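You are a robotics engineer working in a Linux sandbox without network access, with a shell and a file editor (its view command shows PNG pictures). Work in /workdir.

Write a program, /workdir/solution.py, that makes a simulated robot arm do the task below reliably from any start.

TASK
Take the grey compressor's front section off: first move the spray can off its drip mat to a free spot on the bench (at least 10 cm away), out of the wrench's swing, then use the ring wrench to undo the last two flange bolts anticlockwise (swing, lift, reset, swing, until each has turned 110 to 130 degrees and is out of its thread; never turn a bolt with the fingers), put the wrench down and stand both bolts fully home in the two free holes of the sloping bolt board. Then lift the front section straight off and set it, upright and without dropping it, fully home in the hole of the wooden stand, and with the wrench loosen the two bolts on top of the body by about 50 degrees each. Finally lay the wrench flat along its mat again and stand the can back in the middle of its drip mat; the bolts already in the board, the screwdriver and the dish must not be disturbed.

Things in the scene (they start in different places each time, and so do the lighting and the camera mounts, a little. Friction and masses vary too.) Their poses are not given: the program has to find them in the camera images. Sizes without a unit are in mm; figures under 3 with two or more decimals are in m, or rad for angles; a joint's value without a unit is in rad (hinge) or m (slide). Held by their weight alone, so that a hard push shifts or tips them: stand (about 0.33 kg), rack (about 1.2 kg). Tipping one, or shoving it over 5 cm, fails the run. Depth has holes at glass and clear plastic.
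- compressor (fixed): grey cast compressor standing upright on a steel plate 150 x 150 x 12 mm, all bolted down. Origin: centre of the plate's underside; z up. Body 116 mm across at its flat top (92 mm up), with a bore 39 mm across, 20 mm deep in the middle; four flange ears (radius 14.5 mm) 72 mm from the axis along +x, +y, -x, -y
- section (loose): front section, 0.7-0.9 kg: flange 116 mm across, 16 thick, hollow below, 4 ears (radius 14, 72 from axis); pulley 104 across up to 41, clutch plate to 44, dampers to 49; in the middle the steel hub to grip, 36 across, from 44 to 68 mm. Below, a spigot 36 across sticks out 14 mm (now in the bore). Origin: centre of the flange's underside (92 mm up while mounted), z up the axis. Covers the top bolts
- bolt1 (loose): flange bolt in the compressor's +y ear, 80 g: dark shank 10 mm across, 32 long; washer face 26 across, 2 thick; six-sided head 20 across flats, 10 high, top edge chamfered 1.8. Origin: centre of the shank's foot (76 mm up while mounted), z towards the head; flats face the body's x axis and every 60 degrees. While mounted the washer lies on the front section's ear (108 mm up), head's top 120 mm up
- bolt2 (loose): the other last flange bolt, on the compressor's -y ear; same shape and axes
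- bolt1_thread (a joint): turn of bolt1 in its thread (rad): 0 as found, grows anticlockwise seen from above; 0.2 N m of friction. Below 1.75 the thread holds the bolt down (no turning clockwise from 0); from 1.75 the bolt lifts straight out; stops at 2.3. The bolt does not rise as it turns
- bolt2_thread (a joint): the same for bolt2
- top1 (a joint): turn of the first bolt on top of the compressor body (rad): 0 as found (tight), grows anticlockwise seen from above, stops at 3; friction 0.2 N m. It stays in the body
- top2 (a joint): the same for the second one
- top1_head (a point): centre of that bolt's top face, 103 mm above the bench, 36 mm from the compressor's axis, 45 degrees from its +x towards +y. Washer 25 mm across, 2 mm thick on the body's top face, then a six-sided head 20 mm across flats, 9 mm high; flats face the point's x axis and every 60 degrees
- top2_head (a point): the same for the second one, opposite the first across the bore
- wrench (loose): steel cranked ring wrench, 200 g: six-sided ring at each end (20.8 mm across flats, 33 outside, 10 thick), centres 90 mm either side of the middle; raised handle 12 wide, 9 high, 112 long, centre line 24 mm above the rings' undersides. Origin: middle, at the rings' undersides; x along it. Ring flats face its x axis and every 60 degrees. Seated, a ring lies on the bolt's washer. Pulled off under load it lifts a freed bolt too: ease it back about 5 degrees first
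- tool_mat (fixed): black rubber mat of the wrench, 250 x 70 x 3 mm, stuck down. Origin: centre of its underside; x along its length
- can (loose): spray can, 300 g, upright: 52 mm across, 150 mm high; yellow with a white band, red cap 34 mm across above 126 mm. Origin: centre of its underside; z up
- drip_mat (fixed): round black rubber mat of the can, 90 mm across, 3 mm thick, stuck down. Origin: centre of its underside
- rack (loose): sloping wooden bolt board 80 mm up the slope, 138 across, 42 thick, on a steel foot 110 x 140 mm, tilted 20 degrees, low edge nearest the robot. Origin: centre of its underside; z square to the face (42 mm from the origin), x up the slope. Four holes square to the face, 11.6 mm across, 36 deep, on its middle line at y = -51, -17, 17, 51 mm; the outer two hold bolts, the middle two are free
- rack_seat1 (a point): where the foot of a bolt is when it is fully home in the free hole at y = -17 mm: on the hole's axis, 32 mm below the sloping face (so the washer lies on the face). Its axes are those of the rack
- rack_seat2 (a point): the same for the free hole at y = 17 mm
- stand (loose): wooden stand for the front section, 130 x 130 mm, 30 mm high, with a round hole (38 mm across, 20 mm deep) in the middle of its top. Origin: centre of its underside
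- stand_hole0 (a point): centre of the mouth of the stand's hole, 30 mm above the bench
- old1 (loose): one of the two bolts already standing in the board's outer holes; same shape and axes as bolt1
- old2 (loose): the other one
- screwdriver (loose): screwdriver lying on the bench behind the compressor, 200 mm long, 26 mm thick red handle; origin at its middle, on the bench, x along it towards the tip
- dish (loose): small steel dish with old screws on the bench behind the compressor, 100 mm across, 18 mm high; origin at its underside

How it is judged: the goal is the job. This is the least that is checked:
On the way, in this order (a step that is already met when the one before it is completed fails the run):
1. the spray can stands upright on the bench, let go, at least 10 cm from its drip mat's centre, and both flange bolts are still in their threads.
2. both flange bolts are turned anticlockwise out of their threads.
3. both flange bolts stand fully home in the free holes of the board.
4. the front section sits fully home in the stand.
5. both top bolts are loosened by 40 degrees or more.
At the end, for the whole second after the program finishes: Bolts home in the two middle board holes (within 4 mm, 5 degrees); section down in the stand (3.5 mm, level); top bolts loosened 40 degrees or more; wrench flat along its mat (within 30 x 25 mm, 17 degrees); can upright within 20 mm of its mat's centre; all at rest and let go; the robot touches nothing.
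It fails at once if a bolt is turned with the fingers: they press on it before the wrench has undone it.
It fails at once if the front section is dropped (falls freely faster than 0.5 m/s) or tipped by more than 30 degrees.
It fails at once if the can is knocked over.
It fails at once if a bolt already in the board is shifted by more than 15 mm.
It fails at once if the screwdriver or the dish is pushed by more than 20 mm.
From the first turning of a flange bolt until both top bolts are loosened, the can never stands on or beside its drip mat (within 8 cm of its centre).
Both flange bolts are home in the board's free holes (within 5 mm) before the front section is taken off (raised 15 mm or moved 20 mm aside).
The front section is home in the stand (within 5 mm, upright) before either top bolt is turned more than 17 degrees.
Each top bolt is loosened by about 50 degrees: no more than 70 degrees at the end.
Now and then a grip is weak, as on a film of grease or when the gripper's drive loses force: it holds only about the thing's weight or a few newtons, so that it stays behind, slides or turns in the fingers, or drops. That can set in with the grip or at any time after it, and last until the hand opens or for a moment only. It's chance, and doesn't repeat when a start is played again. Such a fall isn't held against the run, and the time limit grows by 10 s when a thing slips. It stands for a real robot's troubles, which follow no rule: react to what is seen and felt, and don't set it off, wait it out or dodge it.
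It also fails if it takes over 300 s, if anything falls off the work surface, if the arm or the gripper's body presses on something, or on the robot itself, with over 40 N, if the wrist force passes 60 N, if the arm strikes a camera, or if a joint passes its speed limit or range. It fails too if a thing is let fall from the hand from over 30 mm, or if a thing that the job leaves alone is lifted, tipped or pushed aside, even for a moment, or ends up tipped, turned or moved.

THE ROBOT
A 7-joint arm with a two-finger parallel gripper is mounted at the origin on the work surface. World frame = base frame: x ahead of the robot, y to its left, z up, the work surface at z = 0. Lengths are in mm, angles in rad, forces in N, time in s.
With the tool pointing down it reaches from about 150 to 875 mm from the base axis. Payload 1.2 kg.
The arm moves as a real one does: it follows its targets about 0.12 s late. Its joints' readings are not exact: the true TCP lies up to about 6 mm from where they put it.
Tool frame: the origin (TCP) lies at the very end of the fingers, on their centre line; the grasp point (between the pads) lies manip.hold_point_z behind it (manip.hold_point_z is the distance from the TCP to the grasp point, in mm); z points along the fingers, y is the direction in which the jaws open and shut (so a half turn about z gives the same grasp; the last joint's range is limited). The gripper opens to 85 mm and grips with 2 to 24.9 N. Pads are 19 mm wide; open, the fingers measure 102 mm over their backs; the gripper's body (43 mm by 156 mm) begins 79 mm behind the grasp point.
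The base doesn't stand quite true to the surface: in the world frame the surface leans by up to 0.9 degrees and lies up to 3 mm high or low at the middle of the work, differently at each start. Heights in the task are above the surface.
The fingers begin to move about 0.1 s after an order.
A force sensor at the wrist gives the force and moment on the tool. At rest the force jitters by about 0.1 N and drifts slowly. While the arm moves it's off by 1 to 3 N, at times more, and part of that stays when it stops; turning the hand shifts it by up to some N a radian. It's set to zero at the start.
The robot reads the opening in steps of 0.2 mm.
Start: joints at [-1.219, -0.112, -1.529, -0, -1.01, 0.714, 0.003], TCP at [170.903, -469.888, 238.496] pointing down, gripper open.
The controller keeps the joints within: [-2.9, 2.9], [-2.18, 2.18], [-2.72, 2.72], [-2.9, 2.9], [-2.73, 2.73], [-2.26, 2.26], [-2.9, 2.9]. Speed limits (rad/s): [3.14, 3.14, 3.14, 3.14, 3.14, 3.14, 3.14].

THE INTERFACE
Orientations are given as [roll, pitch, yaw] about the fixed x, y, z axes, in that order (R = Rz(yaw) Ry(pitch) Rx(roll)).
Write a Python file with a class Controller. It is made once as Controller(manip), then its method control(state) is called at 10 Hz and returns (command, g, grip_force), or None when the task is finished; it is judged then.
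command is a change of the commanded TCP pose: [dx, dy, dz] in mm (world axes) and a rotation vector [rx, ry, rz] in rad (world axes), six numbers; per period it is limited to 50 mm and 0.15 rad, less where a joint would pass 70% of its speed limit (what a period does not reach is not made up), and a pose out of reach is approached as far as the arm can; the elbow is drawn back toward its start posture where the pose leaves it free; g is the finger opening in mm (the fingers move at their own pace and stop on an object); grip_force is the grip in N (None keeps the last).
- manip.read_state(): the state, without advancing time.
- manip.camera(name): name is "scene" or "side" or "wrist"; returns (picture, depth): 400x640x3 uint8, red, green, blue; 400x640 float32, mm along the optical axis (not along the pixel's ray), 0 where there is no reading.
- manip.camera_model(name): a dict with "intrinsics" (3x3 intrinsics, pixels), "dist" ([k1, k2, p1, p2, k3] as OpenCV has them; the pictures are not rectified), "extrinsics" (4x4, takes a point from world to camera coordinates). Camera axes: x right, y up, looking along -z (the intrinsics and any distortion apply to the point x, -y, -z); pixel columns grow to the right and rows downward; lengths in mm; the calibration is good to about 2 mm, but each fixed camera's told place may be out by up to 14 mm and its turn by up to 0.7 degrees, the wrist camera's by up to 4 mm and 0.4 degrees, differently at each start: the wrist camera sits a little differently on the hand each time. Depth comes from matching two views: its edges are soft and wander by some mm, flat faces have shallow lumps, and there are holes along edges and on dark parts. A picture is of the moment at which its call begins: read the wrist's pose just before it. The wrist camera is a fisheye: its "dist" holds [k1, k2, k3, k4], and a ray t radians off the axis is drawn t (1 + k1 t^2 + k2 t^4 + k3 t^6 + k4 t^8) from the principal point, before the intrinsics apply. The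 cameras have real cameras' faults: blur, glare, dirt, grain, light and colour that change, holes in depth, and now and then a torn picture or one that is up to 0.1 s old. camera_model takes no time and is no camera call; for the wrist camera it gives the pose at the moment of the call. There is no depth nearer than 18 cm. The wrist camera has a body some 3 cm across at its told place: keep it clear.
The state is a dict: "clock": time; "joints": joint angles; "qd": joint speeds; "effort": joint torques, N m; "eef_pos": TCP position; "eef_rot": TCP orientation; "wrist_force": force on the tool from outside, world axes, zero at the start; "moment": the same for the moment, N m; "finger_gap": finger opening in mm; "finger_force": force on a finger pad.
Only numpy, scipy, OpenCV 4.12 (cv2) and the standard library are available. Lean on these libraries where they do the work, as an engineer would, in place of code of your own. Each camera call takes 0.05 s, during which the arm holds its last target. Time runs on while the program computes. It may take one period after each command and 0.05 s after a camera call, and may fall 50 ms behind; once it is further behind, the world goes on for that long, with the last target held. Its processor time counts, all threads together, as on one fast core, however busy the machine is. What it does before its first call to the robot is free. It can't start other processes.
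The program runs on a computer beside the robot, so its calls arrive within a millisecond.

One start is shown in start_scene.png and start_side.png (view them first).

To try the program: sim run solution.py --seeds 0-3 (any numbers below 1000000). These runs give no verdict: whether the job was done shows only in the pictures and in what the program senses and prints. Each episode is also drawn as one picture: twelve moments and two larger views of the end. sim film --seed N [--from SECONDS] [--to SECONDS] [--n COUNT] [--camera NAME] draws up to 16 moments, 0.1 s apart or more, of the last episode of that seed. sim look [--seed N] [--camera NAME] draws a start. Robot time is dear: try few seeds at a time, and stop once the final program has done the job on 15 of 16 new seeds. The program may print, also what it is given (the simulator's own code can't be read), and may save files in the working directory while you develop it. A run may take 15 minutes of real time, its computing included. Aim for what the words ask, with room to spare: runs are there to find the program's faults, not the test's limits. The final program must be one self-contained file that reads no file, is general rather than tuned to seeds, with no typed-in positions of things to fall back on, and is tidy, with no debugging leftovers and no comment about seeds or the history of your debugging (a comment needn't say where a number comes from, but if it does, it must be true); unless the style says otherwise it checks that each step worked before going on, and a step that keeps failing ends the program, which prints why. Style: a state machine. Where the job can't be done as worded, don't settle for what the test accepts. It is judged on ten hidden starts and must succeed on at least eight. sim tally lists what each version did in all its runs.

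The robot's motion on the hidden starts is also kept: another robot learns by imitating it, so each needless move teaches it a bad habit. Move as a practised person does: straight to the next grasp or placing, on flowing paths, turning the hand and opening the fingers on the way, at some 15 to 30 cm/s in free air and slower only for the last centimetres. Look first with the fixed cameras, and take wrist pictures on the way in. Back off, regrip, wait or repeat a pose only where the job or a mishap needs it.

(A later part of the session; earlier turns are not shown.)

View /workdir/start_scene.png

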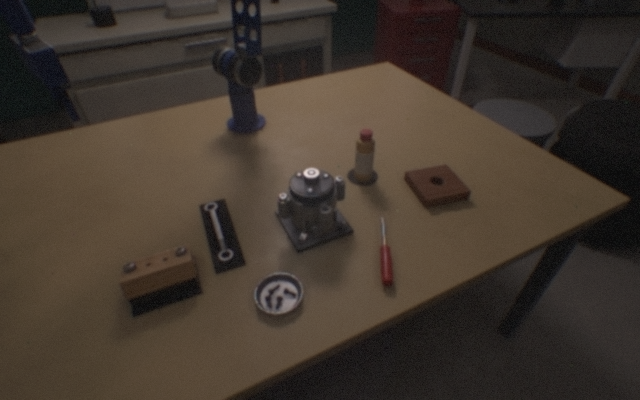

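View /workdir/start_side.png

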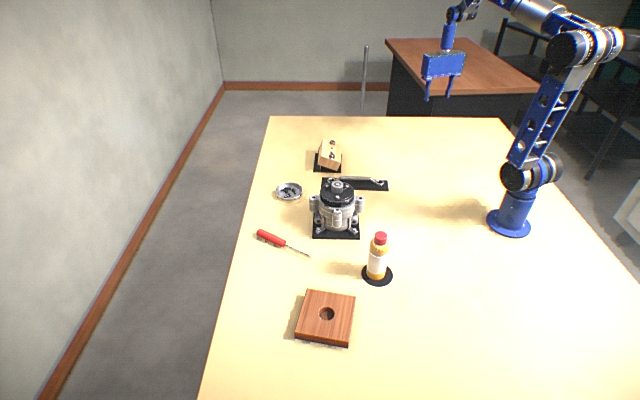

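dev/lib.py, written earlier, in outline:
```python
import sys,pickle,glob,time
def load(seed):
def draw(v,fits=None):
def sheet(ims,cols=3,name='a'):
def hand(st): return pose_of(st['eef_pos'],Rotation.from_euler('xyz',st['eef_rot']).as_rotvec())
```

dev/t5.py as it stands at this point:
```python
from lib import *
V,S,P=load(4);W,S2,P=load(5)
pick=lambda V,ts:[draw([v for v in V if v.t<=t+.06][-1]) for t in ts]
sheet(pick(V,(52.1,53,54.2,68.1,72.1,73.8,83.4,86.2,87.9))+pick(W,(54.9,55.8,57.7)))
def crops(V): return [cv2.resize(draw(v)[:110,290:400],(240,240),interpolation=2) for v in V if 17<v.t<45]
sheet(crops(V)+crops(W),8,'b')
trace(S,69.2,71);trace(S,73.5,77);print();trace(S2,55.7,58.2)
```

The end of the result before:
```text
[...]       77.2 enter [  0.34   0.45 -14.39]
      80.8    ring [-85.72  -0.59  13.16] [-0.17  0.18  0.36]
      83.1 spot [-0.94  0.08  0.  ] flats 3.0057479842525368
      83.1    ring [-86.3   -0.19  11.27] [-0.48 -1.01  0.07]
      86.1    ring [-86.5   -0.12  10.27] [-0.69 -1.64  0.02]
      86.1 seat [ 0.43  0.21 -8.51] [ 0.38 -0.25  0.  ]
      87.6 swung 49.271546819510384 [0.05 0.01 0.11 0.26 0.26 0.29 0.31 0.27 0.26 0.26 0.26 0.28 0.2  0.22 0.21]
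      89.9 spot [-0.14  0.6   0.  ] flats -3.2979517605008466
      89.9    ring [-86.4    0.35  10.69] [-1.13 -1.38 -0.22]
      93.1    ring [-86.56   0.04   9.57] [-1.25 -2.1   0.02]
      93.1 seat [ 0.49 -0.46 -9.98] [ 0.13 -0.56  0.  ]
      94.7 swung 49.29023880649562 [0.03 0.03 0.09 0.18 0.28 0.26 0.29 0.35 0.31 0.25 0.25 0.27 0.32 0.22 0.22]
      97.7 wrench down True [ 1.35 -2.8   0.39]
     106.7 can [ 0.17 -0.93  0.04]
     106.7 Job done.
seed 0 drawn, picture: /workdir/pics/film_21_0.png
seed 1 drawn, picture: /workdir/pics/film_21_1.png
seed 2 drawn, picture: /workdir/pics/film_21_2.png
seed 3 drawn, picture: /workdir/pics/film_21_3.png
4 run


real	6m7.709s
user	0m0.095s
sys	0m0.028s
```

```bash
cd /workdir; cat > dev/t5.py <<'E'
from lib import *
pick=lambda V,ts:[draw([v for v in V if v.t<=t+.06][-1]) for t in ts]
D={s:load(s) for s in range(4)}
sheet(pick(D[0][0],(13.5,16.4))+pick(D[2][0],(14.2,17))+pick(D[1][0],(25.6,80.6,83.3,85.5,87.2,92.3))+pick(D[3][0],(54.9,56,59.2,61,66.6)))
trace(D[2][1],13.8,15.3);print();trace(D[1][1],23.7,25.7);print();trace(D[1][1],83.3,87.3);print();trace(D[3][1],59.2,61.1);print();trace(D[3][1],63.3,66.8)
E
python3 dev/t5.py
```

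View /workdir/pics/a.png

```text
13.86 528.8 -199.1  15.4 h2.2 |e   0.1  -0.1   0.7 |r  -0.0  -0.0  -0.0 |F   0.2  -0.2  -0.2 |M   0.01   0.01  -0.00 |32.1 0.0
13.96 529.0 -199.1  15.1 h2.2 |e   0.3  -0.2   0.4 |r  -0.0  -0.1   0.0 |F   0.2   0.2   0.1 |M   0.01   0.00   0.01 |24.0 0.0
14.06 529.1 -199.4  15.1 h2.1 |e   0.4  -0.4   0.4 |r  -0.1  -0.1  -0.1 |F   0.0  -1.4  -0.8 |M   0.09   0.02  -0.00 |11.8 16.9
14.16 529.1 -199.4  15.1 h2.0 |e   0.4  -0.4   0.4 |r  -0.1  -0.1  -0.1 |F   0.1  -0.7   0.5 |M  -0.11   0.04  -0.01 |11.8 24.9
14.31 529.1 -199.4  15.1 h1.9 |e   0.4  -0.5  -0.3 |r  -0.1  -0.1  -0.3 |F   0.2  -0.4   0.1 |M  -0.08   0.00  -0.02 |12.0 7.9
14.41 529.1 -199.4  15.1 h1.9 |e   0.4  -0.5  -1.7 |r  -0.1  -0.1  -0.2 |F   0.3  -0.4   0.1 |M  -0.06  -0.04  -0.01 |12.0 6.6
14.51 528.7 -199.3  15.1 h2.0 |e  -0.0  -0.3  -4.6 |r  -0.0   0.0  -0.2 |F   0.7  -0.9   0.1 |M  -0.18  -0.11  -0.02 |12.0 6.6
14.61 525.7 -198.9  15.7 h2.0 |e  -2.9   0.2  -9.6 |r   0.1   0.4  -0.2 |F   0.5  -0.3  -0.7 |M  -0.10  -0.07  -0.01 |12.0 6.6
14.71 523.9 -199.0  20.9 h2.0 |e  -4.7   0.1 -15.3 |r   0.3   0.6  -0.2 |F   0.2   0.4  -1.3 |M   0.03  -0.00   0.01 |12.0 6.6
14.81 524.5 -199.0  32.7 h2.1 |e  -4.0   0.0 -20.1 |r   0.2   0.6  -0.1 |F  -0.2   0.0  -0.6 |M   0.01   0.01   0.01 |7.4 0.0
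14.91 527.6 -198.8  50.5 h2.2 |e  -1.0   0.2 -22.9 |r   0.1   0.2   0.0 |F  -0.7   0.1  -0.2 |M   0.00   0.01   0.00 |0.9 0.0
15.01 530.9 -197.6  66.0 h2.4 |e   3.4   1.1  15.5 |r  -0.1  -0.4   0.2 |F   0.1   0.9   2.6 |M   0.08  -0.02  -0.00 |0.5 0.0
15.16 529.6 -197.9  56.9 h2.4 |e   2.1   0.9   6.4 |r  -0.1  -0.2   0.2 |F  -0.2   0.3  -0.3 |M  -0.01   0.01   0.01 |0.5 0.0
15.26 528.8 -197.1  53.9 h2.4 |e   1.3   1.7   3.4 |r  -0.0  -0.1   0.2 |F  -0.1   0.5  -0.1 |M   0.02  -0.00  -0.01 |0.5 0.0

23.74 482.3  77.5 143.5 h8.2 |e  -1.7 -11.1  -0.9 |r  -0.0   0.1   5.3 |F   0.1  -0.1  -2.5 |M  -0.00  -0.01  -0.01 |11.8 24.9
23.84 481.1  85.0 145.1 h3.0 |e  -2.2 -13.7   0.5 |r  -0.0   0.1   6.9 |F  -0.1  -0.1  -2.1 |M   0.01   0.02  -0.00 |11.8 24.9
23.94 480.8  94.7 145.7 h-3.4 |e  -2.2 -15.1   0.9 |r  -0.0   0.1   7.9 |F   0.5   0.6  -2.3 |M   0.03   0.01  -0.00 |11.8 24.9
24.04 482.2 105.3 146.0 h-10.6 |e  -1.9 -15.6   1.2 |r  -0.0   0.1   8.2 |F   0.2   1.0  -2.4 |M   0.02   0.01  -0.02 |11.8 24.9
24.14 484.8 116.4 146.1 h-17.9 |e  -1.7 -15.3   1.3 |r  -0.1   0.1   8.3 |F  -0.7   0.7  -1.9 |M   0.03   0.01  -0.02 |11.8 24.9
24.24 488.5 128.1 146.1 h-25.2 |e  -2.2 -13.7   1.4 |r  -0.1   0.1   8.1 |F   0.4   0.2  -2.1 |M   0.03   0.02  -0.02 |11.8 24.9
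24.34 493.5 137.6 146.0 h-32.3 |e  -1.9 -12.3   1.6 |r  -0.1   0.0   7.1 |F   1.2  -0.6  -2.2 |M   0.02  -0.01  -0.02 |11.8 24.9
24.44 499.0 145.3 145.8 h-38.4 |e  -1.3  -9.9   1.7 |r  -0.0  -0.0   5.7 |F  -0.2   0.8  -2.2 |M   0.06   0.07  -0.01 |11.8 24.9
24.54 504.7 151.0 145.5 h-43.1 |e  -0.1  -6.1   2.3 |r   0.1  -0.2   3.8 |F   0.5   0.8  -2.8 |M   0.09  -0.01  -0.00 |11.8 24.9
24.64 507.4 154.3 144.6 h-46.2 |e  -0.2  -4.0   3.0 |r   0.1  -0.1   2.1 |F  -0.2   0.6  -2.6 |M   0.04   0.03  -0.01 |11.8 24.9
24.74 509.1 156.1 143.0 h-47.8 |e  -0.3  -2.1   3.8 |r   0.1  -0.1   0.8 |F  -0.1   0.8  -2.4 |M   0.05   0.01  -0.01 |11.8 24.9
24.84 509.5 156.7 141.0 h-48.5 |e  -0.5  -1.3   1.8 |r  -0.0  -0.0   0.2 |F  -0.2   0.2  -2.4 |M   0.02   0.03   0.00 |11.8 24.9
24.94 510.2 157.0 140.1 h-48.7 |e  -0.2  -0.6   0.8 |r  -0.0  -0.0   0.0 |F  -0.0   0.5  -2.4 |M   0.04   0.00  -0.01 |11.8 24.9
25.04 510.2 157.1 139.6 h-48.7 |e  -0.3  -0.5   0.3 |r  -0.0  -0.0  -0.0 |F  -0.1   0.3  -2.2 |M   0.02  -0.00  -0.00 |11.8 24.9
25.14 510.5 157.3 139.1 h-48.7 |e  -0.2  -0.2   2.2 |r  -0.0  -0.0   0.0 |F   0.0   0.5  -2.0 |M   0.01   0.03  -0.01 |11.8 24.9
25.24 511.3 157.6 138.5 h-48.7 |e   0.1   0.6   3.7 |r   0.1  -0.0   0.0 |F  -0.1   0.3  -2.1 |M   0.02   0.03  -0.01 |11.8 24.9
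25.34 512.6 158.0 137.8 h-48.7 |e   0.7   1.8   5.1 |r   0.2  -0.1   0.0 |F  -0.2   0.4  -2.0 |M   0.02   0.03  -0.01 |11.8 24.9
25.44 513.1 158.2 135.4 h-48.7 |e   0.9   2.3   4.8 |r   0.3  -0.1   0.0 |F  -0.0   0.4  -2.0 |M   0.04   0.01  -0.00 |11.8 24.9
25.54 512.1 157.9 133.1 h-48.3 |e   0.5   1.4   4.5 |r   0.2  -0.1   0.4 |F  -0.6   0.3   0.6 |M  -0.01  -0.12  -0.00 |11.8 24.9
25.64 512.2 158.0 132.0 h-48.4 |e   0.4   1.5  -1.1 |r   0.2  -0.1   0.3 |F  -0.6   0.4   0.3 |M   0.01  -0.11  -0.01 |11.8 24.9

83.46 523.2  97.0 141.1 h-48.2 |e  -0.5  -0.2   2.5 |r   0.1  -0.1   0.1 |F  -0.2  -0.1  -2.4 |M  -0.00   0.06  -0.00 |11.8 24.9
83.56 524.0  97.2 138.9 h-48.3 |e  -0.1  -4.5   0.8 |r   0.0  -0.0  -0.1 |F  -0.2   0.2  -1.8 |M   0.04   0.03  -0.01 |11.8 24.9
83.66 525.2  98.0 135.4 h-48.4 |e   0.0 -11.7  -2.0 |r  -0.4   0.2  -0.3 |F  -0.8  -0.5  -2.3 |M  -0.06   0.09  -0.01 |11.8 24.9
83.76 532.8 100.9 134.8 h-48.6 |e   3.1 -12.5  -0.7 |r  -0.2   0.0  -0.5 |F   1.0   0.3  -2.1 |M  -0.03  -0.07  -0.01 |11.8 24.9
83.86 539.3 108.2 133.8 h-48.3 |e   2.1  -7.8   2.3 |r  -0.0  -0.0  -0.3 |F  -0.7   0.4  -2.1 |M   0.06   0.07  -0.02 |11.8 24.9
83.96 543.9 115.2 130.8 h-47.9 |e  -0.1  -1.0   3.9 |r   0.2  -0.1   0.1 |F  -0.0   0.7  -1.3 |M   0.08   0.02  -0.00 |11.8 24.9
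84.06 543.4 117.1 127.3 h-47.8 |e  -1.7  -0.2   4.5 |r  -0.1   0.1   0.2 |F  -0.1   0.6  -2.2 |M   0.03   0.04  -0.02 |11.8 24.9
84.16 545.4 117.4 126.0 h-47.9 |e  -0.7   1.6   3.1 |r   0.1  -0.0   0.2 |F  -0.2   0.7  -2.0 |M   0.03   0.03   0.01 |11.8 24.9
84.26 547.7 118.1 125.7 h-47.9 |e   0.3   3.7   2.8 |r   0.4  -0.2   0.2 |F  -0.3   0.6  -1.8 |M   0.06   0.02  -0.01 |11.8 24.9
84.36 545.4 117.6 124.8 h-47.9 |e  -0.9   1.7   1.9 |r   0.1  -0.0   0.2 |F  -0.0   0.0  -2.4 |M   0.03   0.04  -0.01 |11.8 24.9
84.46 545.1 117.0 124.0 h-47.9 |e  -0.7   1.0   1.1 |r   0.1  -0.0   0.1 |F  -0.0   0.3  -2.2 |M   0.04   0.03  -0.01 |11.8 24.9
84.56 544.5 116.4 123.5 h-48.0 |e  -0.6   0.2   0.7 |r  -0.0   0.0   0.1 |F  -0.3   0.2  -2.3 |M   0.02   0.05  -0.01 |11.8 24.9
84.66 544.4 116.0 123.2 h-48.0 |e  -0.4  -0.1   0.4 |r  -0.1   0.0   0.0 |F  -0.2   0.5  -2.1 |M   0.04   0.04   0.00 |11.8 24.9
84.76 544.4 115.7 122.8 h-48.0 |e  -0.2  -0.4   2.2 |r  -0.1   0.0   0.0 |F  -0.5   0.3  -1.8 |M   0.02   0.03  -0.02 |11.8 24.9
84.86 544.5 115.7 120.9 h-48.0 |e  -0.0  -0.3   2.5 |r  -0.0   0.0  -0.0 |F  -0.3   0.3  -2.1 |M   0.02   0.04  -0.01 |11.8 24.9
84.96 544.5 115.6 118.7 h-48.0 |e  -0.0  -0.4   2.3 |r  -0.1   0.0  -0.0 |F  -0.1   0.5  -2.2 |M   0.02   0.04  -0.00 |11.8 24.9
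85.06 544.6 115.6 116.5 h-48.0 |e   0.0  -0.3   2.2 |r  -0.0   0.0  -0.0 |F  -0.1   0.2  -2.0 |M   0.02   0.04  -0.01 |11.8 24.9
85.16 544.6 115.7 114.5 h-48.0 |e   0.1  -0.2   2.0 |r  -0.0   0.0  -0.0 |F  -0.4   0.3  -2.2 |M   0.01   0.03  -0.01 |11.8 24.9
85.26 544.5 115.8 112.7 h-48.1 |e  -0.1  -0.2   1.7 |r  -0.0   0.0  -0.1 |F  -0.9   0.1  -1.2 |M   0.00   0.09   0.00 |11.8 24.9
85.36 544.5 115.9 111.9 h-48.1 |e  -0.2  -0.1   2.0 |r  -0.0   0.0  -0.1 |F  -2.1   0.0   0.9 |M  -0.05   0.17  -0.05 |11.8 24.9
85.46 544.5 116.0 111.6 h-48.1 |e  -0.3  -0.1  -0.3 |r  -0.0   0.0  -0.1 |F  -2.4  -0.2   1.7 |M  -0.09   0.22  -0.05 |11.8 24.9
85.61 544.5 116.0 111.6 h-48.1 |e  -0.3  -0.1  -1.7 |r  -0.0  -0.1  -0.1 |F  -2.4  -0.2   1.5 |M  -0.08   0.20  -0.06 |11.8 24.9
85.71 544.2 115.8 111.8 h-47.9 |e  -0.5  -0.4  -5.2 |r  -0.0  -0.4   0.1 |F  -1.3   0.1   0.5 |M   0.01   0.02  -0.02 |11.8 24.9
85.81 543.7 115.3 114.1 h-47.6 |e  -0.4  -1.1  -7.2 |r  -0.1  -0.5   0.4 |F  -0.4   0.5  -2.1 |M   0.03   0.04  -0.00 |11.8 24.9
85.91 543.2 115.0 117.8 h-47.9 |e  -0.5  -1.7  -5.6 |r  -0.2  -0.4   0.0 |F  -0.8  -0.1  -2.1 |M  -0.02   0.05  -0.01 |11.8 24.9
86.01 544.7 115.2 121.1 h-48.1 |e   0.5  -0.5  -1.3 |r   0.0  -0.3  -0.2 |F   0.1   0.2  -2.2 |M   0.04   0.02  -0.01 |11.8 24.9
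86.11 545.9 115.1 121.4 h-48.1 |e   1.4   0.3   1.2 |r   0.2  -0.2  -0.2 |F  -0.1   0.2  -1.9 |M   0.03   0.02  -0.00 |11.8 24.9
86.21 545.4 114.8 120.5 h-48.1 |e   1.3  -0.3   2.3 |r   0.0  -0.1  -0.2 |F  -0.1   0.5  -2.0 |M   0.02   0.03  -0.00 |11.8 24.9
86.31 544.8 114.8 119.9 h-48.1 |e   0.9  -0.8   3.8 |r  -0.1   0.0  -0.1 |F  -0.3   0.2  -2.2 |M  -0.00   0.04  -0.01 |11.8 24.9
86.41 547.0 115.5 118.7 h-48.1 |e   1.9   1.3   4.7 |r   0.2  -0.1  -0.1 |F   0.0   0.2  -2.2 |M   0.02  -0.00  -0.00 |11.8 24.9
86.51 547.5 115.9 116.5 h-47.9 |e   1.9   2.0   4.2 |r   0.3  -0.2   0.1 |F   0.2   0.3  -0.4 |M  -0.03  -0.18  -0.00 |11.8 24.9
86.61 547.5 116.3 115.2 h-48.0 |e   1.6   2.3   4.3 |r   0.4  -0.2  -0.0 |F   0.2  -0.0   1.0 |M  -0.02  -0.24  -0.02 |11.8 24.9
86.71 546.7 116.5 113.1 h-47.8 |e   0.9   1.9   3.3 |r   0.3  -0.2   0.2 |F  -0.2   0.9   1.1 |M   0.02  -0.20  -0.00 |11.8 24.9
86.81 546.1 116.6 111.1 h-47.6 |e   0.4   1.5   2.4 |r   0.2  -0.1   0.4 |F  -0.3   0.9   0.9 |M   0.08  -0.16   0.02 |11.8 24.9
86.91 545.7 116.6 109.6 h-47.7 |e   0.1   1.1   2.0 |r   0.2  -0.1   0.3 |F  -0.4   0.5   0.9 |M   0.09  -0.15   0.04 |11.8 24.9
87.01 545.2 116.6 108.2 h-47.8 |e  -0.2   0.7   1.6 |r   0.1  -0.0   0.2 |F  -0.5   0.8   1.0 |M   0.11  -0.16   0.04 |11.8 24.9
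87.11 544.9 116.5 107.0 h-47.8 |e  -0.3   0.5   1.0 |r   0.0  -0.0   0.1 |F  -0.6   0.6   1.3 |M   0.09  -0.15   0.03 |11.8 24.9
87.21 544.1 116.5 106.0 h-48.3 |e  -0.8  -0.1   0.4 |r  -0.0   0.1  -0.4 |F  -1.5   0.9   0.8 |M   0.12   0.07  -0.00 |11.8 24.9

59.24 527.0 -351.1 130.9 h-93.7 |e   0.3  -0.3   0.8 |r  -0.1  -0.0   0.1 |F  -0.0  -0.3  -0.7 |M  -0.22   0.01   0.00 |19.6 24.9
59.39 529.4 -348.2 130.3 h-93.5 |e  -3.6   1.4   0.7 |r  -0.0   0.1   0.3 |F  -0.1  -0.1  -0.8 |M  -0.21   0.01  -0.00 |19.6 24.9
59.49 529.7 -349.4 128.4 h-93.5 |e  -5.0   0.7   3.3 |r  -0.0   0.1   0.3 |F   0.4  -0.4  -0.5 |M  -0.25  -0.02  -0.00 |19.6 24.9
59.59 530.4 -351.6 123.1 h-93.5 |e  -6.5  -1.0   6.2 |r  -0.1   0.2   0.2 |F  -0.1  -0.4  -0.4 |M  -0.22   0.00  -0.00 |19.6 24.9
59.69 532.1 -355.1 114.8 h-93.6 |e  -6.0  -2.6   7.2 |r  -0.2   0.2   0.1 |F  -0.4  -0.5  -0.6 |M  -0.21   0.01  -0.01 |19.6 24.9
59.79 535.0 -358.9 107.1 h-93.7 |e  -3.4  -2.4   6.0 |r  -0.2   0.2   0.0 |F  -0.1  -0.3  -1.2 |M  -0.22  -0.01  -0.00 |19.6 24.9
59.89 537.5 -361.1 101.3 h-93.7 |e  -1.3  -1.9   3.6 |r  -0.2   0.1  -0.0 |F  -0.6  -0.5  -0.7 |M  -0.21   0.02  -0.01 |19.6 24.9
59.99 539.0 -362.6  98.0 h-93.8 |e   0.1  -1.6   2.2 |r  -0.1   0.1  -0.1 |F   0.1  -0.2  -0.8 |M  -0.21   0.01  -0.01 |19.6 24.9
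60.09 540.0 -363.2  96.4 h-93.8 |e   0.7  -1.1   0.4 |r  -0.1   0.0  -0.1 |F  -0.2  -0.1  -0.8 |M  -0.22   0.01  -0.02 |19.6 24.9
60.19 540.5 -363.4  96.4 h-93.8 |e   0.8  -0.7   0.2 |r  -0.0  -0.0  -0.1 |F  -0.2  -0.1  -0.8 |M  -0.21   0.02  -0.01 |19.6 24.9
60.29 540.9 -363.3  96.6 h-93.8 |e   0.7  -0.2   0.3 |r   0.0  -0.0  -0.1 |F  -0.1  -0.5  -0.9 |M  -0.23   0.01  -0.01 |19.6 24.9
60.39 541.1 -363.2  96.7 h-93.8 |e   0.5   0.0   0.3 |r   0.0  -0.0  -0.0 |F  -0.2  -0.4  -1.0 |M  -0.22   0.02  -0.01 |19.6 24.9
60.49 541.3 -363.0  96.7 h-93.8 |e   0.3   0.1   0.3 |r   0.0  -0.0  -0.0 |F  -0.1  -0.4  -0.8 |M  -0.22   0.01  -0.00 |19.6 24.9
60.59 541.5 -362.9  96.4 h-93.8 |e   0.3   0.3   2.0 |r   0.0  -0.0   0.0 |F  -0.2  -0.3  -0.8 |M  -0.22   0.01   0.01 |19.6 24.9
60.69 542.1 -362.8  95.0 h-93.7 |e   0.1   0.3   2.6 |r   0.0  -0.0   0.0 |F  -0.0  -0.5  -0.9 |M  -0.23   0.02  -0.00 |19.6 24.9
60.79 543.0 -363.1  93.6 h-93.7 |e   0.4   0.7   3.1 |r   0.0  -0.0   0.0 |F  -0.3  -0.6   3.0 |M  -0.29   0.03  -0.00 |19.6 24.9
60.89 543.1 -364.3  93.2 h-93.9 |e   1.5   0.7   5.6 |r   0.1  -0.0  -0.1 |F  -1.8  -0.6   8.4 |M  -0.31   0.41   0.01 |19.6 24.9
60.99 543.7 -365.2  93.2 h-94.1 |e   2.4   1.4  -0.3 |r   0.3   0.0  -0.4 |F  -1.7  -0.4   5.5 |M  -0.22   0.30   0.01 |19.6 24.9

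63.34 544.2 -366.3  92.0 h-94.6 |e   4.9   1.6  -0.9 |r   0.5  -0.3  -0.8 |F  -1.2   0.1  10.0 |M  -0.15   0.26  -0.00 |19.6 24.9
63.49 542.5 -365.5  91.8 h-94.4 |e   4.3  -0.0  -0.4 |r   0.2  -0.3  -0.6 |F  -0.2  -0.0   2.9 |M  -0.12  -0.12   0.01 |19.6 24.9
63.59 542.1 -365.8  91.7 h-94.2 |e   4.6  -0.5  -0.3 |r   0.2  -0.3  -0.4 |F   0.4   1.1   1.7 |M   0.09  -0.04  -0.01 |19.6 24.9
63.69 542.2 -365.5  91.7 h-94.1 |e   4.2  -0.4  -0.4 |r   0.2  -0.3  -0.3 |F   0.8   0.6   2.4 |M  -0.02  -0.17  -0.00 |19.6 24.9
63.79 542.4 -364.7  92.0 h-94.0 |e   3.5  -0.2  -0.2 |r   0.2  -0.3  -0.1 |F   1.2   0.5   2.9 |M  -0.07  -0.23   0.01 |19.6 24.9
63.89 541.5 -362.5  91.9 h-93.8 |e   1.3  -1.2   0.1 |r  -0.1   0.0  -0.1 |F   0.8   0.3   3.9 |M  -0.16  -0.12  -0.00 |19.6 24.9
63.99 541.3 -361.6  91.9 h-93.7 |e   0.5  -1.5   0.2 |r  -0.2   0.1  -0.0 |F   1.2  -0.5   3.6 |M  -0.26  -0.23   0.00 |19.6 24.9
64.09 541.5 -361.2  91.9 h-93.7 |e   0.0  -1.3   0.2 |r  -0.2   0.1   0.0 |F   1.2  -0.5   3.8 |M  -0.31  -0.25   0.01 |19.6 24.9
64.19 541.6 -361.0  92.0 h-93.7 |e  -0.2  -1.2   0.2 |r  -0.2   0.1   0.0 |F   1.2  -0.6   4.0 |M  -0.34  -0.24   0.01 |19.6 24.9
64.29 541.7 -360.9  92.0 h-93.7 |e  -0.3  -1.2   0.2 |r  -0.2   0.1   0.0 |F   1.1  -1.0   4.6 |M  -0.39  -0.23  -0.01 |19.6 24.9
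64.39 541.7 -360.9  92.0 h-93.7 |e  -0.3  -1.1   0.2 |r  -0.2   0.1   0.0 |F   1.1  -1.0   4.9 |M  -0.42  -0.21  -0.01 |19.6 24.9
64.49 541.8 -360.9  92.0 h-93.7 |e  -0.3  -1.0   0.1 |r  -0.2   0.1   0.0 |F   0.9  -1.4   5.3 |M  -0.49  -0.19  -0.01 |19.6 24.9
64.59 542.0 -360.9  92.1 h-93.7 |e  -0.3  -0.8   0.1 |r  -0.1   0.1   0.0 |F   0.9  -1.4   5.5 |M  -0.51  -0.16  -0.01 |19.6 24.9
64.69 542.1 -360.8  92.1 h-93.7 |e  -0.8  -0.7  -1.3 |r  -0.1   0.1   0.0 |F   0.8  -1.4   4.5 |M  -0.46  -0.16  -0.00 |19.6 24.9
64.79 542.6 -360.4  92.5 h-93.7 |e  -2.0  -0.1  -4.0 |r  -0.0   0.1  -0.0 |F   0.6  -0.5   0.6 |M  -0.25  -0.07   0.00 |19.6 24.9
64.89 541.9 -358.3  92.8 h-93.5 |e  -4.9  -0.7  -5.8 |r  -0.2   0.3   0.1 |F   0.0  -0.3  -0.8 |M  -0.24   0.02  -0.01 |19.6 24.9
64.99 542.6 -355.9  93.9 h-93.3 |e  -7.7   0.2  -5.0 |r  -0.2   0.4   0.3 |F  -0.8   0.3  -1.1 |M  -0.16   0.06   0.00 |19.6 24.9
65.09 541.4 -358.2  94.7 h-93.5 |e  -5.5  -0.5  -1.9 |r  -0.2   0.3   0.2 |F   0.8  -0.6  -0.9 |M  -0.23  -0.06  -0.02 |19.6 24.9
65.19 540.8 -360.3  95.5 h-93.6 |e  -3.3  -0.7   1.2 |r  -0.1   0.2   0.1 |F  -0.2  -0.5  -1.0 |M  -0.24  -0.00  -0.00 |19.6 24.9
65.29 541.9 -362.0  95.9 h-93.7 |e  -1.7   0.6   3.3 |r   0.1   0.0   0.1 |F  -0.3  -0.4  -0.9 |M  -0.21  -0.00  -0.01 |19.6 24.9
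65.39 542.6 -362.5  94.2 h-93.7 |e  -1.3   0.7   3.6 |r   0.1   0.0   0.1 |F  -0.2  -0.4  -0.8 |M  -0.22   0.02   0.00 |19.6 24.9
65.49 543.3 -363.7  92.5 h-93.7 |e  -0.1   0.8   4.5 |r   0.1  -0.0   0.1 |F  -0.2  -0.8   3.6 |M  -0.36   0.07  -0.01 |19.6 24.9
65.59 543.6 -366.3  92.1 h-93.9 |e   2.5   1.1   7.6 |r   0.2  -0.2  -0.1 |F  -1.5  -0.6   8.7 |M  -0.33   0.35  -0.00 |19.6 24.9
65.69 543.9 -368.7  88.1 h-94.2 |e   4.9   0.2   7.9 |r   0.2  -0.3  -0.4 |F  -1.0  -0.0  -0.9 |M  -0.08   0.17  -0.01 |19.6 24.9
65.79 547.1 -367.8  83.9 h-94.1 |e   3.7   1.7   7.2 |r   0.2  -0.3  -0.2 |F   0.1  -0.1  -1.0 |M  -0.20   0.01  -0.01 |19.6 24.9
65.89 549.5 -366.0  78.9 h-93.7 |e   1.8   2.2   6.1 |r   0.2  -0.2   0.1 |F   1.1  -0.4  -0.5 |M  -0.33  -0.34  -0.00 |19.6 24.9
65.99 549.5 -366.8  74.1 h-93.8 |e   2.6   0.5   5.6 |r   0.1  -0.2  -0.0 |F   0.1  -0.1  -0.5 |M  -0.02  -0.04  -0.00 |19.6 24.9
66.09 551.0 -366.8  70.2 h-93.9 |e   2.5   0.6   4.7 |r   0.2  -0.2  -0.2 |F   0.4   0.2  -0.7 |M  -0.04  -0.07   0.00 |19.6 24.9
66.19 552.3 -366.5  66.9 h-93.9 |e   2.1   0.7   3.6 |r   0.1  -0.2  -0.1 |F   0.5   0.2  -0.3 |M  -0.07  -0.23  -0.00 |19.6 24.9
66.29 553.2 -366.7  64.5 h-93.9 |e   2.3   0.7   3.2 |r   0.2  -0.2  -0.1 |F   0.9   0.7  -0.4 |M  -0.02  -0.16  -0.01 |19.6 24.9
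66.39 553.8 -366.5  62.8 h-93.9 |e   2.0   0.7   3.5 |r   0.1  -0.2  -0.1 |F   0.8   0.2   4.1 |M  -0.13  -0.22  -0.00 |19.6 24.9
66.49 554.0 -366.4  62.6 h-93.9 |e   1.9   0.8   4.7 |r   0.1  -0.1  -0.2 |F  -0.2  -0.8  12.0 |M  -0.29  -0.10  -0.00 |19.6 25.0
66.59 555.2 -366.7  62.5 h-93.7 |e   2.1   2.0   4.9 |r   0.3  -0.2   0.1 |F  -0.3   0.1  12.9 |M  -0.14  -0.05   0.02 |19.6 25.0
66.74 555.9 -366.9  62.5 h-93.7 |e   2.3   2.6   4.7 |r   0.3  -0.3   0.1 |F  -0.5  -0.2  14.1 |M  -0.17  -0.02   0.03 |19.6 25.0
```

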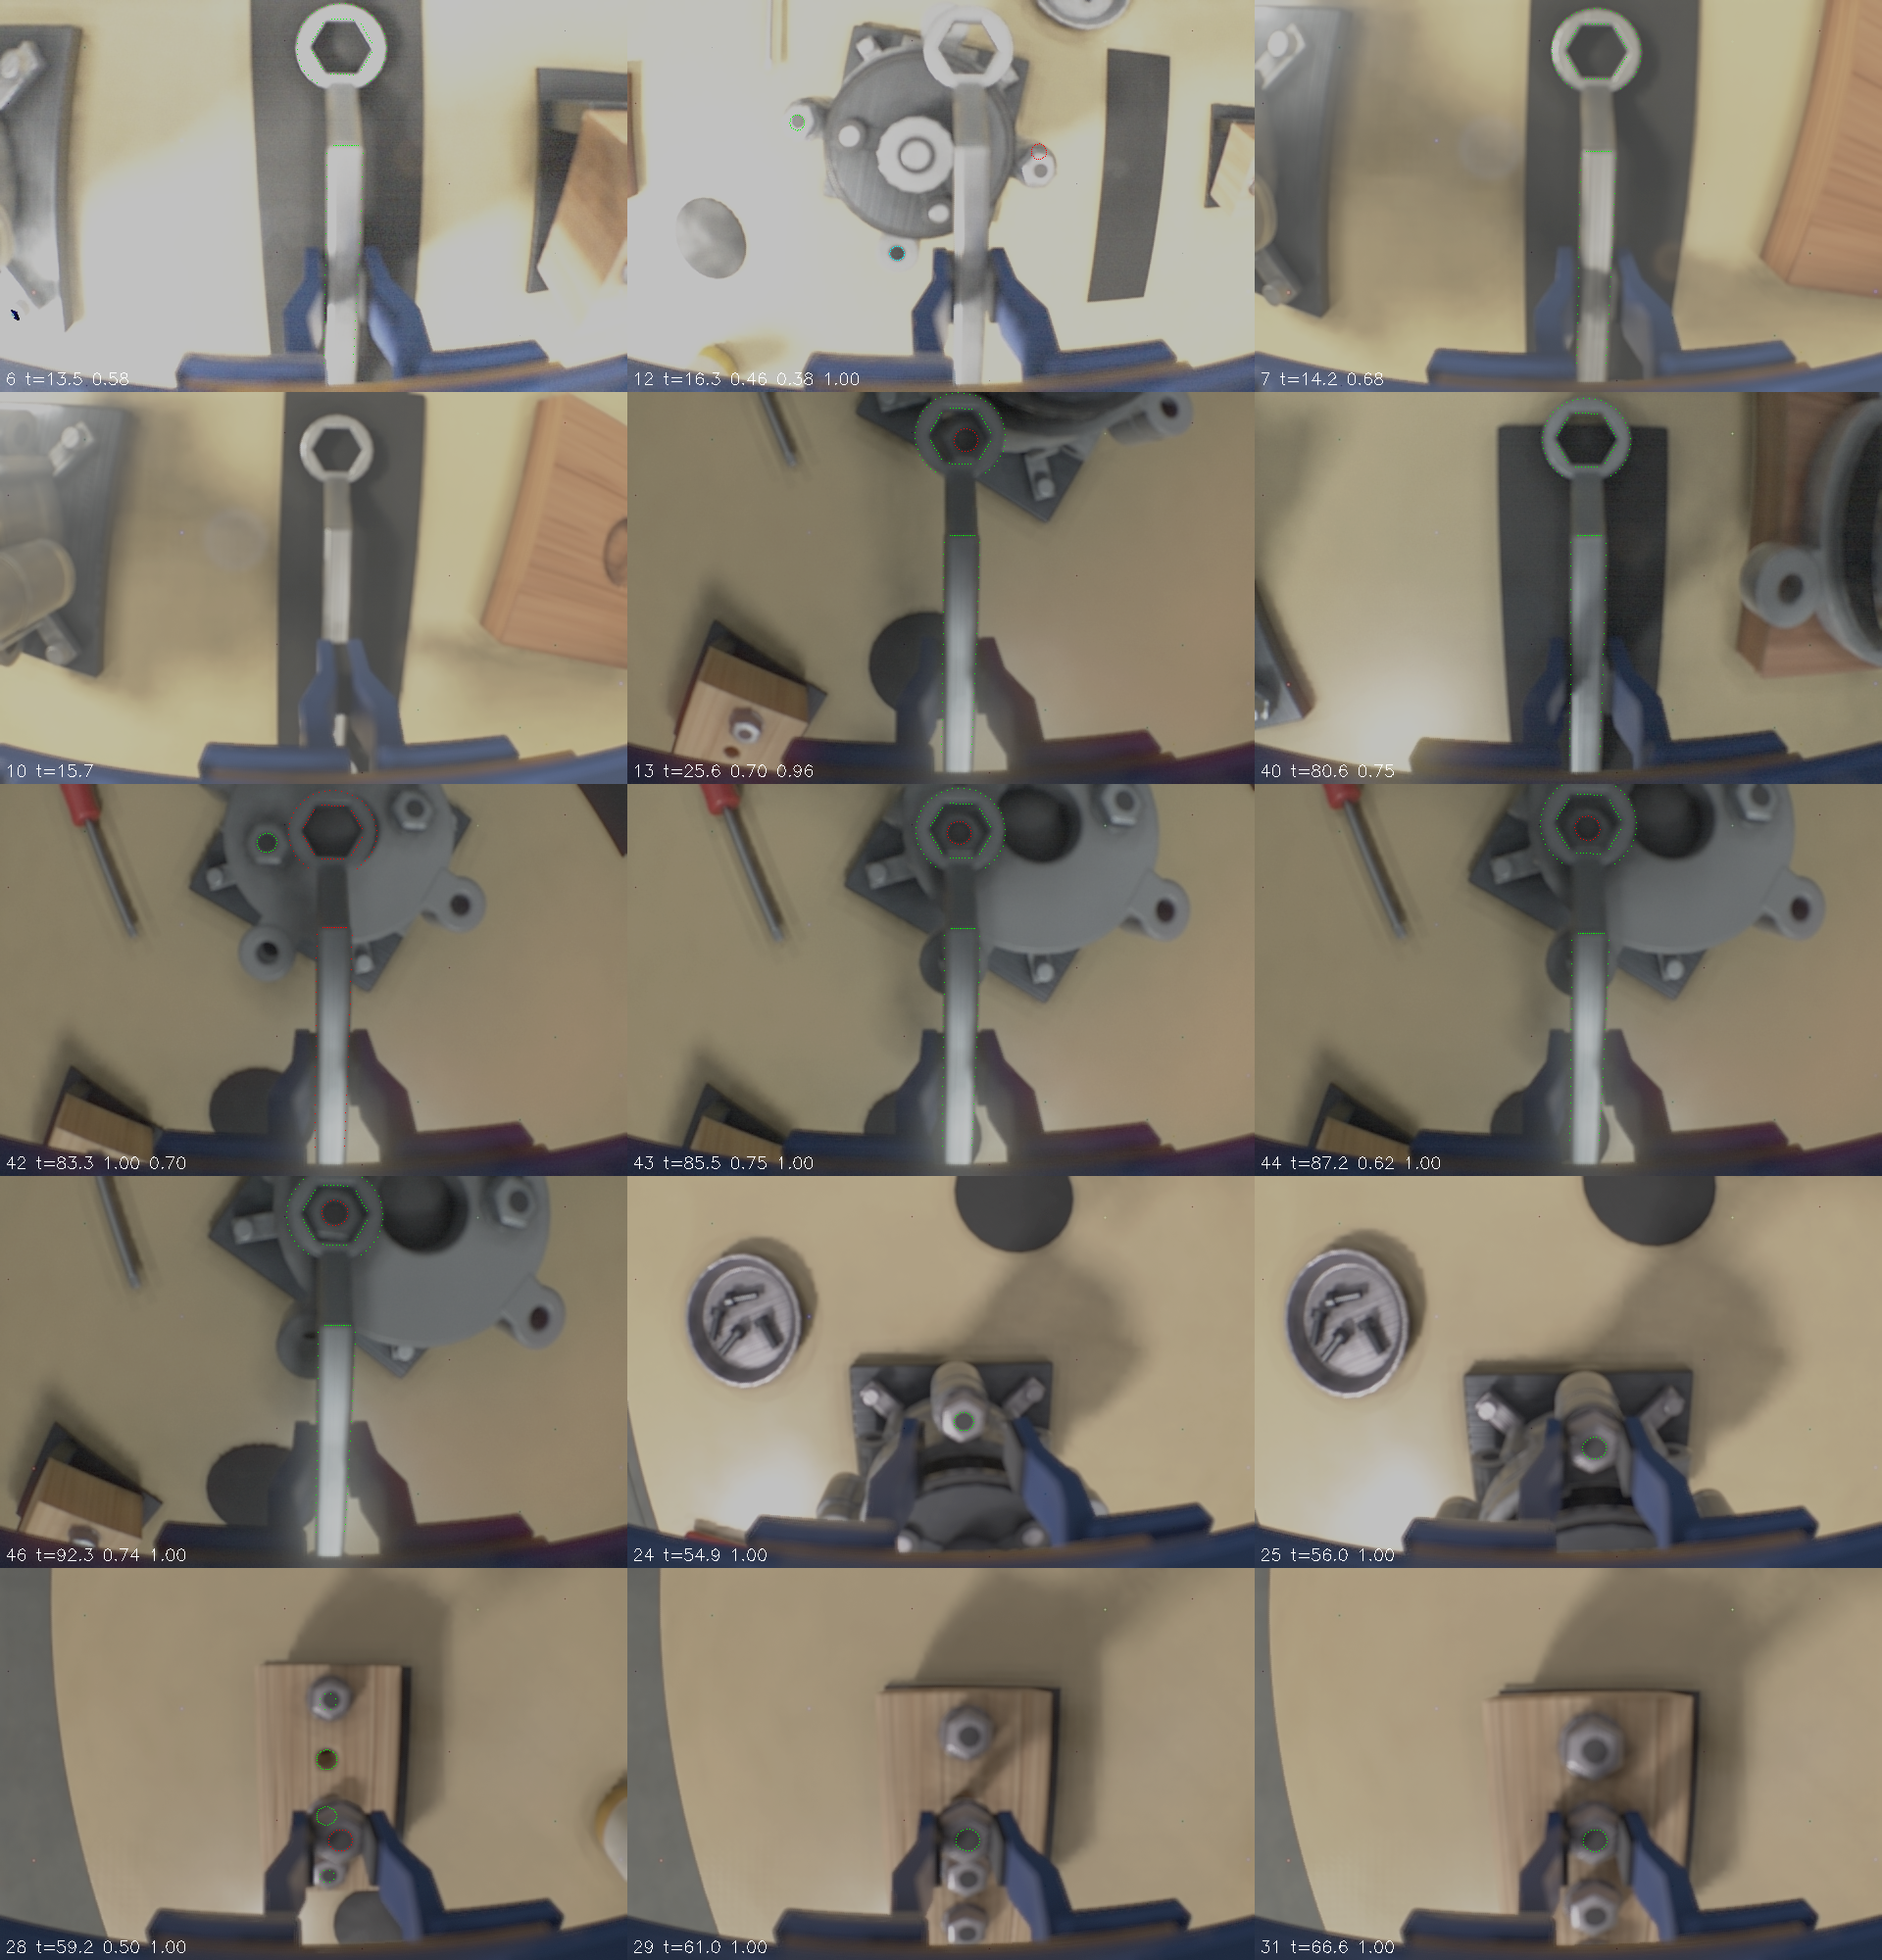

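```bash
cd /workdir; cat > dev/t5.py <<'E'
from lib import *
for sd,R,side in ((3,upright((553.56,-346.02,59.08),-3.8*DEG),-1),(1,upright((554.61,359.92,64.21),8.26*DEG),1)):
  V,S,P=load(sd);R=R@pose_of(rotvec=(0,-RACK_SLOPE,0))
  for v in V:
    if v.hand is None: continue
    P=v.cloud[::3];P=P[abs(P[:,2])<14]
    s='%d %.1f h%.0f'%(v.n,v.t,heading_of(v.hand)/DEG)
    if len(P)>1500: s+=' lean %s'%(fit_plane(P,abs(P[:,2]-np.median(P[:,2]))<5,(2,1.2,1))[:2]/DEG)
    if 47<v.t<68 and abs(v.hand[1,3])>250:
        for y,z in ((51*side,12),(17*side,0)):
            g=R@pose_of((0,y,z));F=v.fit(circle(0,4.5 if z else 5.8,-1),g,(3,3,0,0,0,0));s+=' %s %.1f'%((inv(g)@F.pose)[:2,3],F.support)
        s+=' %s'%apply(inv(R),v.hand[:3,3])+' dz %.2f'%(inv(R)@level_with_face(v,R))[2,3]
    if v.t<70:print(s)
ims=[cv2.resize(cv2.normalize(v.picture[:110,280:400,::-1].copy(),None,0,255,cv2.NORM_MINMAX),None,fx=4,fy=4,interpolation=2) for v in V[43:47]]
sheet(ims,4)
E
python3 dev/t5.py
```

View /workdir/pics/a.png

```text
0 0.2 h-70 lean [1.49 0.28]
2 3.1 h-0 lean [1.11 0.47]
3 3.1 h-0 lean [1.11 0.47]
4 11.2 h-0 lean [0.87 0.65]
5 11.2 h-0 lean [0.86 0.65]
6 12.7 h-4 lean [0.43 0.66]
7 15.2 h-0 lean [0.98 0.59]
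8 15.2 h-0 lean [0.98 0.59]
9 16.2 h2 lean [1.07 0.58]
10 16.2 h2 lean [1.05 0.58]
11 18.5 h2 lean [1.11 0.55]
12 23.4 h1 lean [1.12 0.54]
13 28.9 h-58 lean [0.89 0.75]
14 28.9 h-58 lean [0.9  0.75]
15 31.8 h-58 lean [0.87 0.76]
16 37.1 h-59 lean [0.88 0.76]
17 44.7 h-89 lean [0.98 0.77]
18 44.7 h-89 lean [0.98 0.77]
19 45.8 h-89 lean [0.99 0.76]
20 49.4 h-94 lean [1.23 0.59] [-1.24 -0.98] 1.0 [0.12 0.09] 0.9 [ 7.34 38.34 89.08] dz 0.04
21 49.4 h-94 lean [1.22 0.58] [-1.22 -0.91] 1.0 [0.17 0.12] 0.9 [ 7.23 38.03 87.9 ] dz 0.03
22 52.5 h-94 lean [1.22 0.55] [-0.52 -2.16] 1.0 [ 0.99 -1.55] 0.7 [ 1.59 16.42  3.43] dz 0.00
23 54.9 h-89 lean [1.08 0.69]
24 54.9 h-89 lean [1.08 0.69]
25 56.0 h-89 lean [1.08 0.68]
26 59.0 h-94 lean [1.23 0.55] [ 0.03 -1.83] 1.0 [ 1.84 -0.92] 1.0 [-0.74 -7.14 78.99] dz -0.26
27 59.0 h-94 lean [1.24 0.55] [ 0.   -1.79] 1.0 [ 1.78 -0.99] 1.0 [-0.65 -7.61 78.11] dz -0.27
28 59.2 h-94 lean [1.23 0.55] [ 0.02 -1.68] 1.0 [ 1.77 -0.9 ] 1.0 [ 0.04 -6.82 76.46] dz -0.32
29 61.0 h-94 lean [1.23 0.54] [ 0.87 -2.81] 1.0 [ 2.15 -3.14] 0.5 [  3.66 -19.82  34.96] dz -0.54
30 63.3 h-95 lean [1.24 0.53] [-0.35  1.73] 0.4 [-1.96  0.36] 0.2 [  3.76 -20.86  33.62] dz -1.15
31 66.6 h-94 lean [1.23 0.54] [0.33 1.49] 0.3 [2.12 1.86] 0.4 [  4.05 -20.55   2.21] dz 0.00
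32 69.6 h-1 lean [0.96 0.58]
33 69.6 h-0 lean [0.95 0.59]
0 0.0 h-70 lean [-0.13 -0.05]
2 4.5 h-0 lean [-0.69  0.4 ]
3 4.5 h-0 lean [-0.68  0.41]
4 12.2 h-6 lean [-0.35  0.2 ]
5 12.2 h-6 lean [-0.37  0.21]
6 13.7 h-3 lean [-0.66  0.23]
7 16.0 h0 lean [-0.55  0.31]
8 16.2 h0 lean [-0.54  0.32]
9 16.2 h-0 lean [-0.54  0.32]
10 17.9 h-48 lean [-0.66  0.43]
11 17.9 h-48 lean [-0.66  0.44]
12 20.9 h-48 lean [-0.67  0.44]
13 25.6 h-48 lean [-0.65  0.43]
14 28.6 h-49 lean [-0.65  0.43]
15 32.5 h12 lean [-0.5  0.3]
16 32.5 h12 lean [-0.5   0.29]
17 35.4 h12 lean [-0.5   0.25]
18 41.4 h11 lean [-0.49  0.26]
19 49.6 h101 lean [-0.43  0.26]
20 49.6 h101 lean [-0.43  0.28]
21 50.7 h100 lean [-0.42  0.27]
22 54.4 h99 lean [-0.61  0.35] [0.38 0.77] 1.0 [0.29 1.36] 1.0 [ 30.27 -46.43  80.92] dz -1.28
23 54.4 h99 lean [-0.75  0.37] [ 0.02 -0.23] 1.0 [-0.04  0.2 ] 0.9 [ 30.2  -46.02  79.64] dz 0.01
24 54.4 h99 lean [-0.75  0.38] [ 0.01 -0.31] 1.0 [-0.05  0.12] 0.9 [ 30.24 -46.04  78.66] dz 0.02
25 57.2 h99 lean [-0.75  0.4 ] [ 0.9  -0.78] 1.0 [ 1.44 -0.15] 1.0 [  1.4  -17.12   2.87] dz 0.00
26 59.6 h101 lean [-0.53  0.33]
27 59.6 h101 lean [-0.53  0.34]
28 60.7 h101 lean [-0.52  0.34]
29 63.9 h98 lean [-0.79  0.4 ] [ 0.13 -0.12] 1.0 [0.8  0.34] 1.0 [-0.23  9.18 79.83] dz -0.61
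30 63.9 h98 lean [-0.79  0.4 ] [ 0.13 -0.17] 1.0 [0.83 0.39] 1.0 [-0.35  9.69 78.81] dz -0.62
31 66.6 h98 lean [-0.8  0.4] [1.98 0.04] 1.0 [ 2.4  -3.17] 0.6 [ 2.13 19.25  2.45] dz 0.00
32 69.6 h0 lean [-0.57  0.33]
33 69.6 h0 lean [-0.56  0.33]
```

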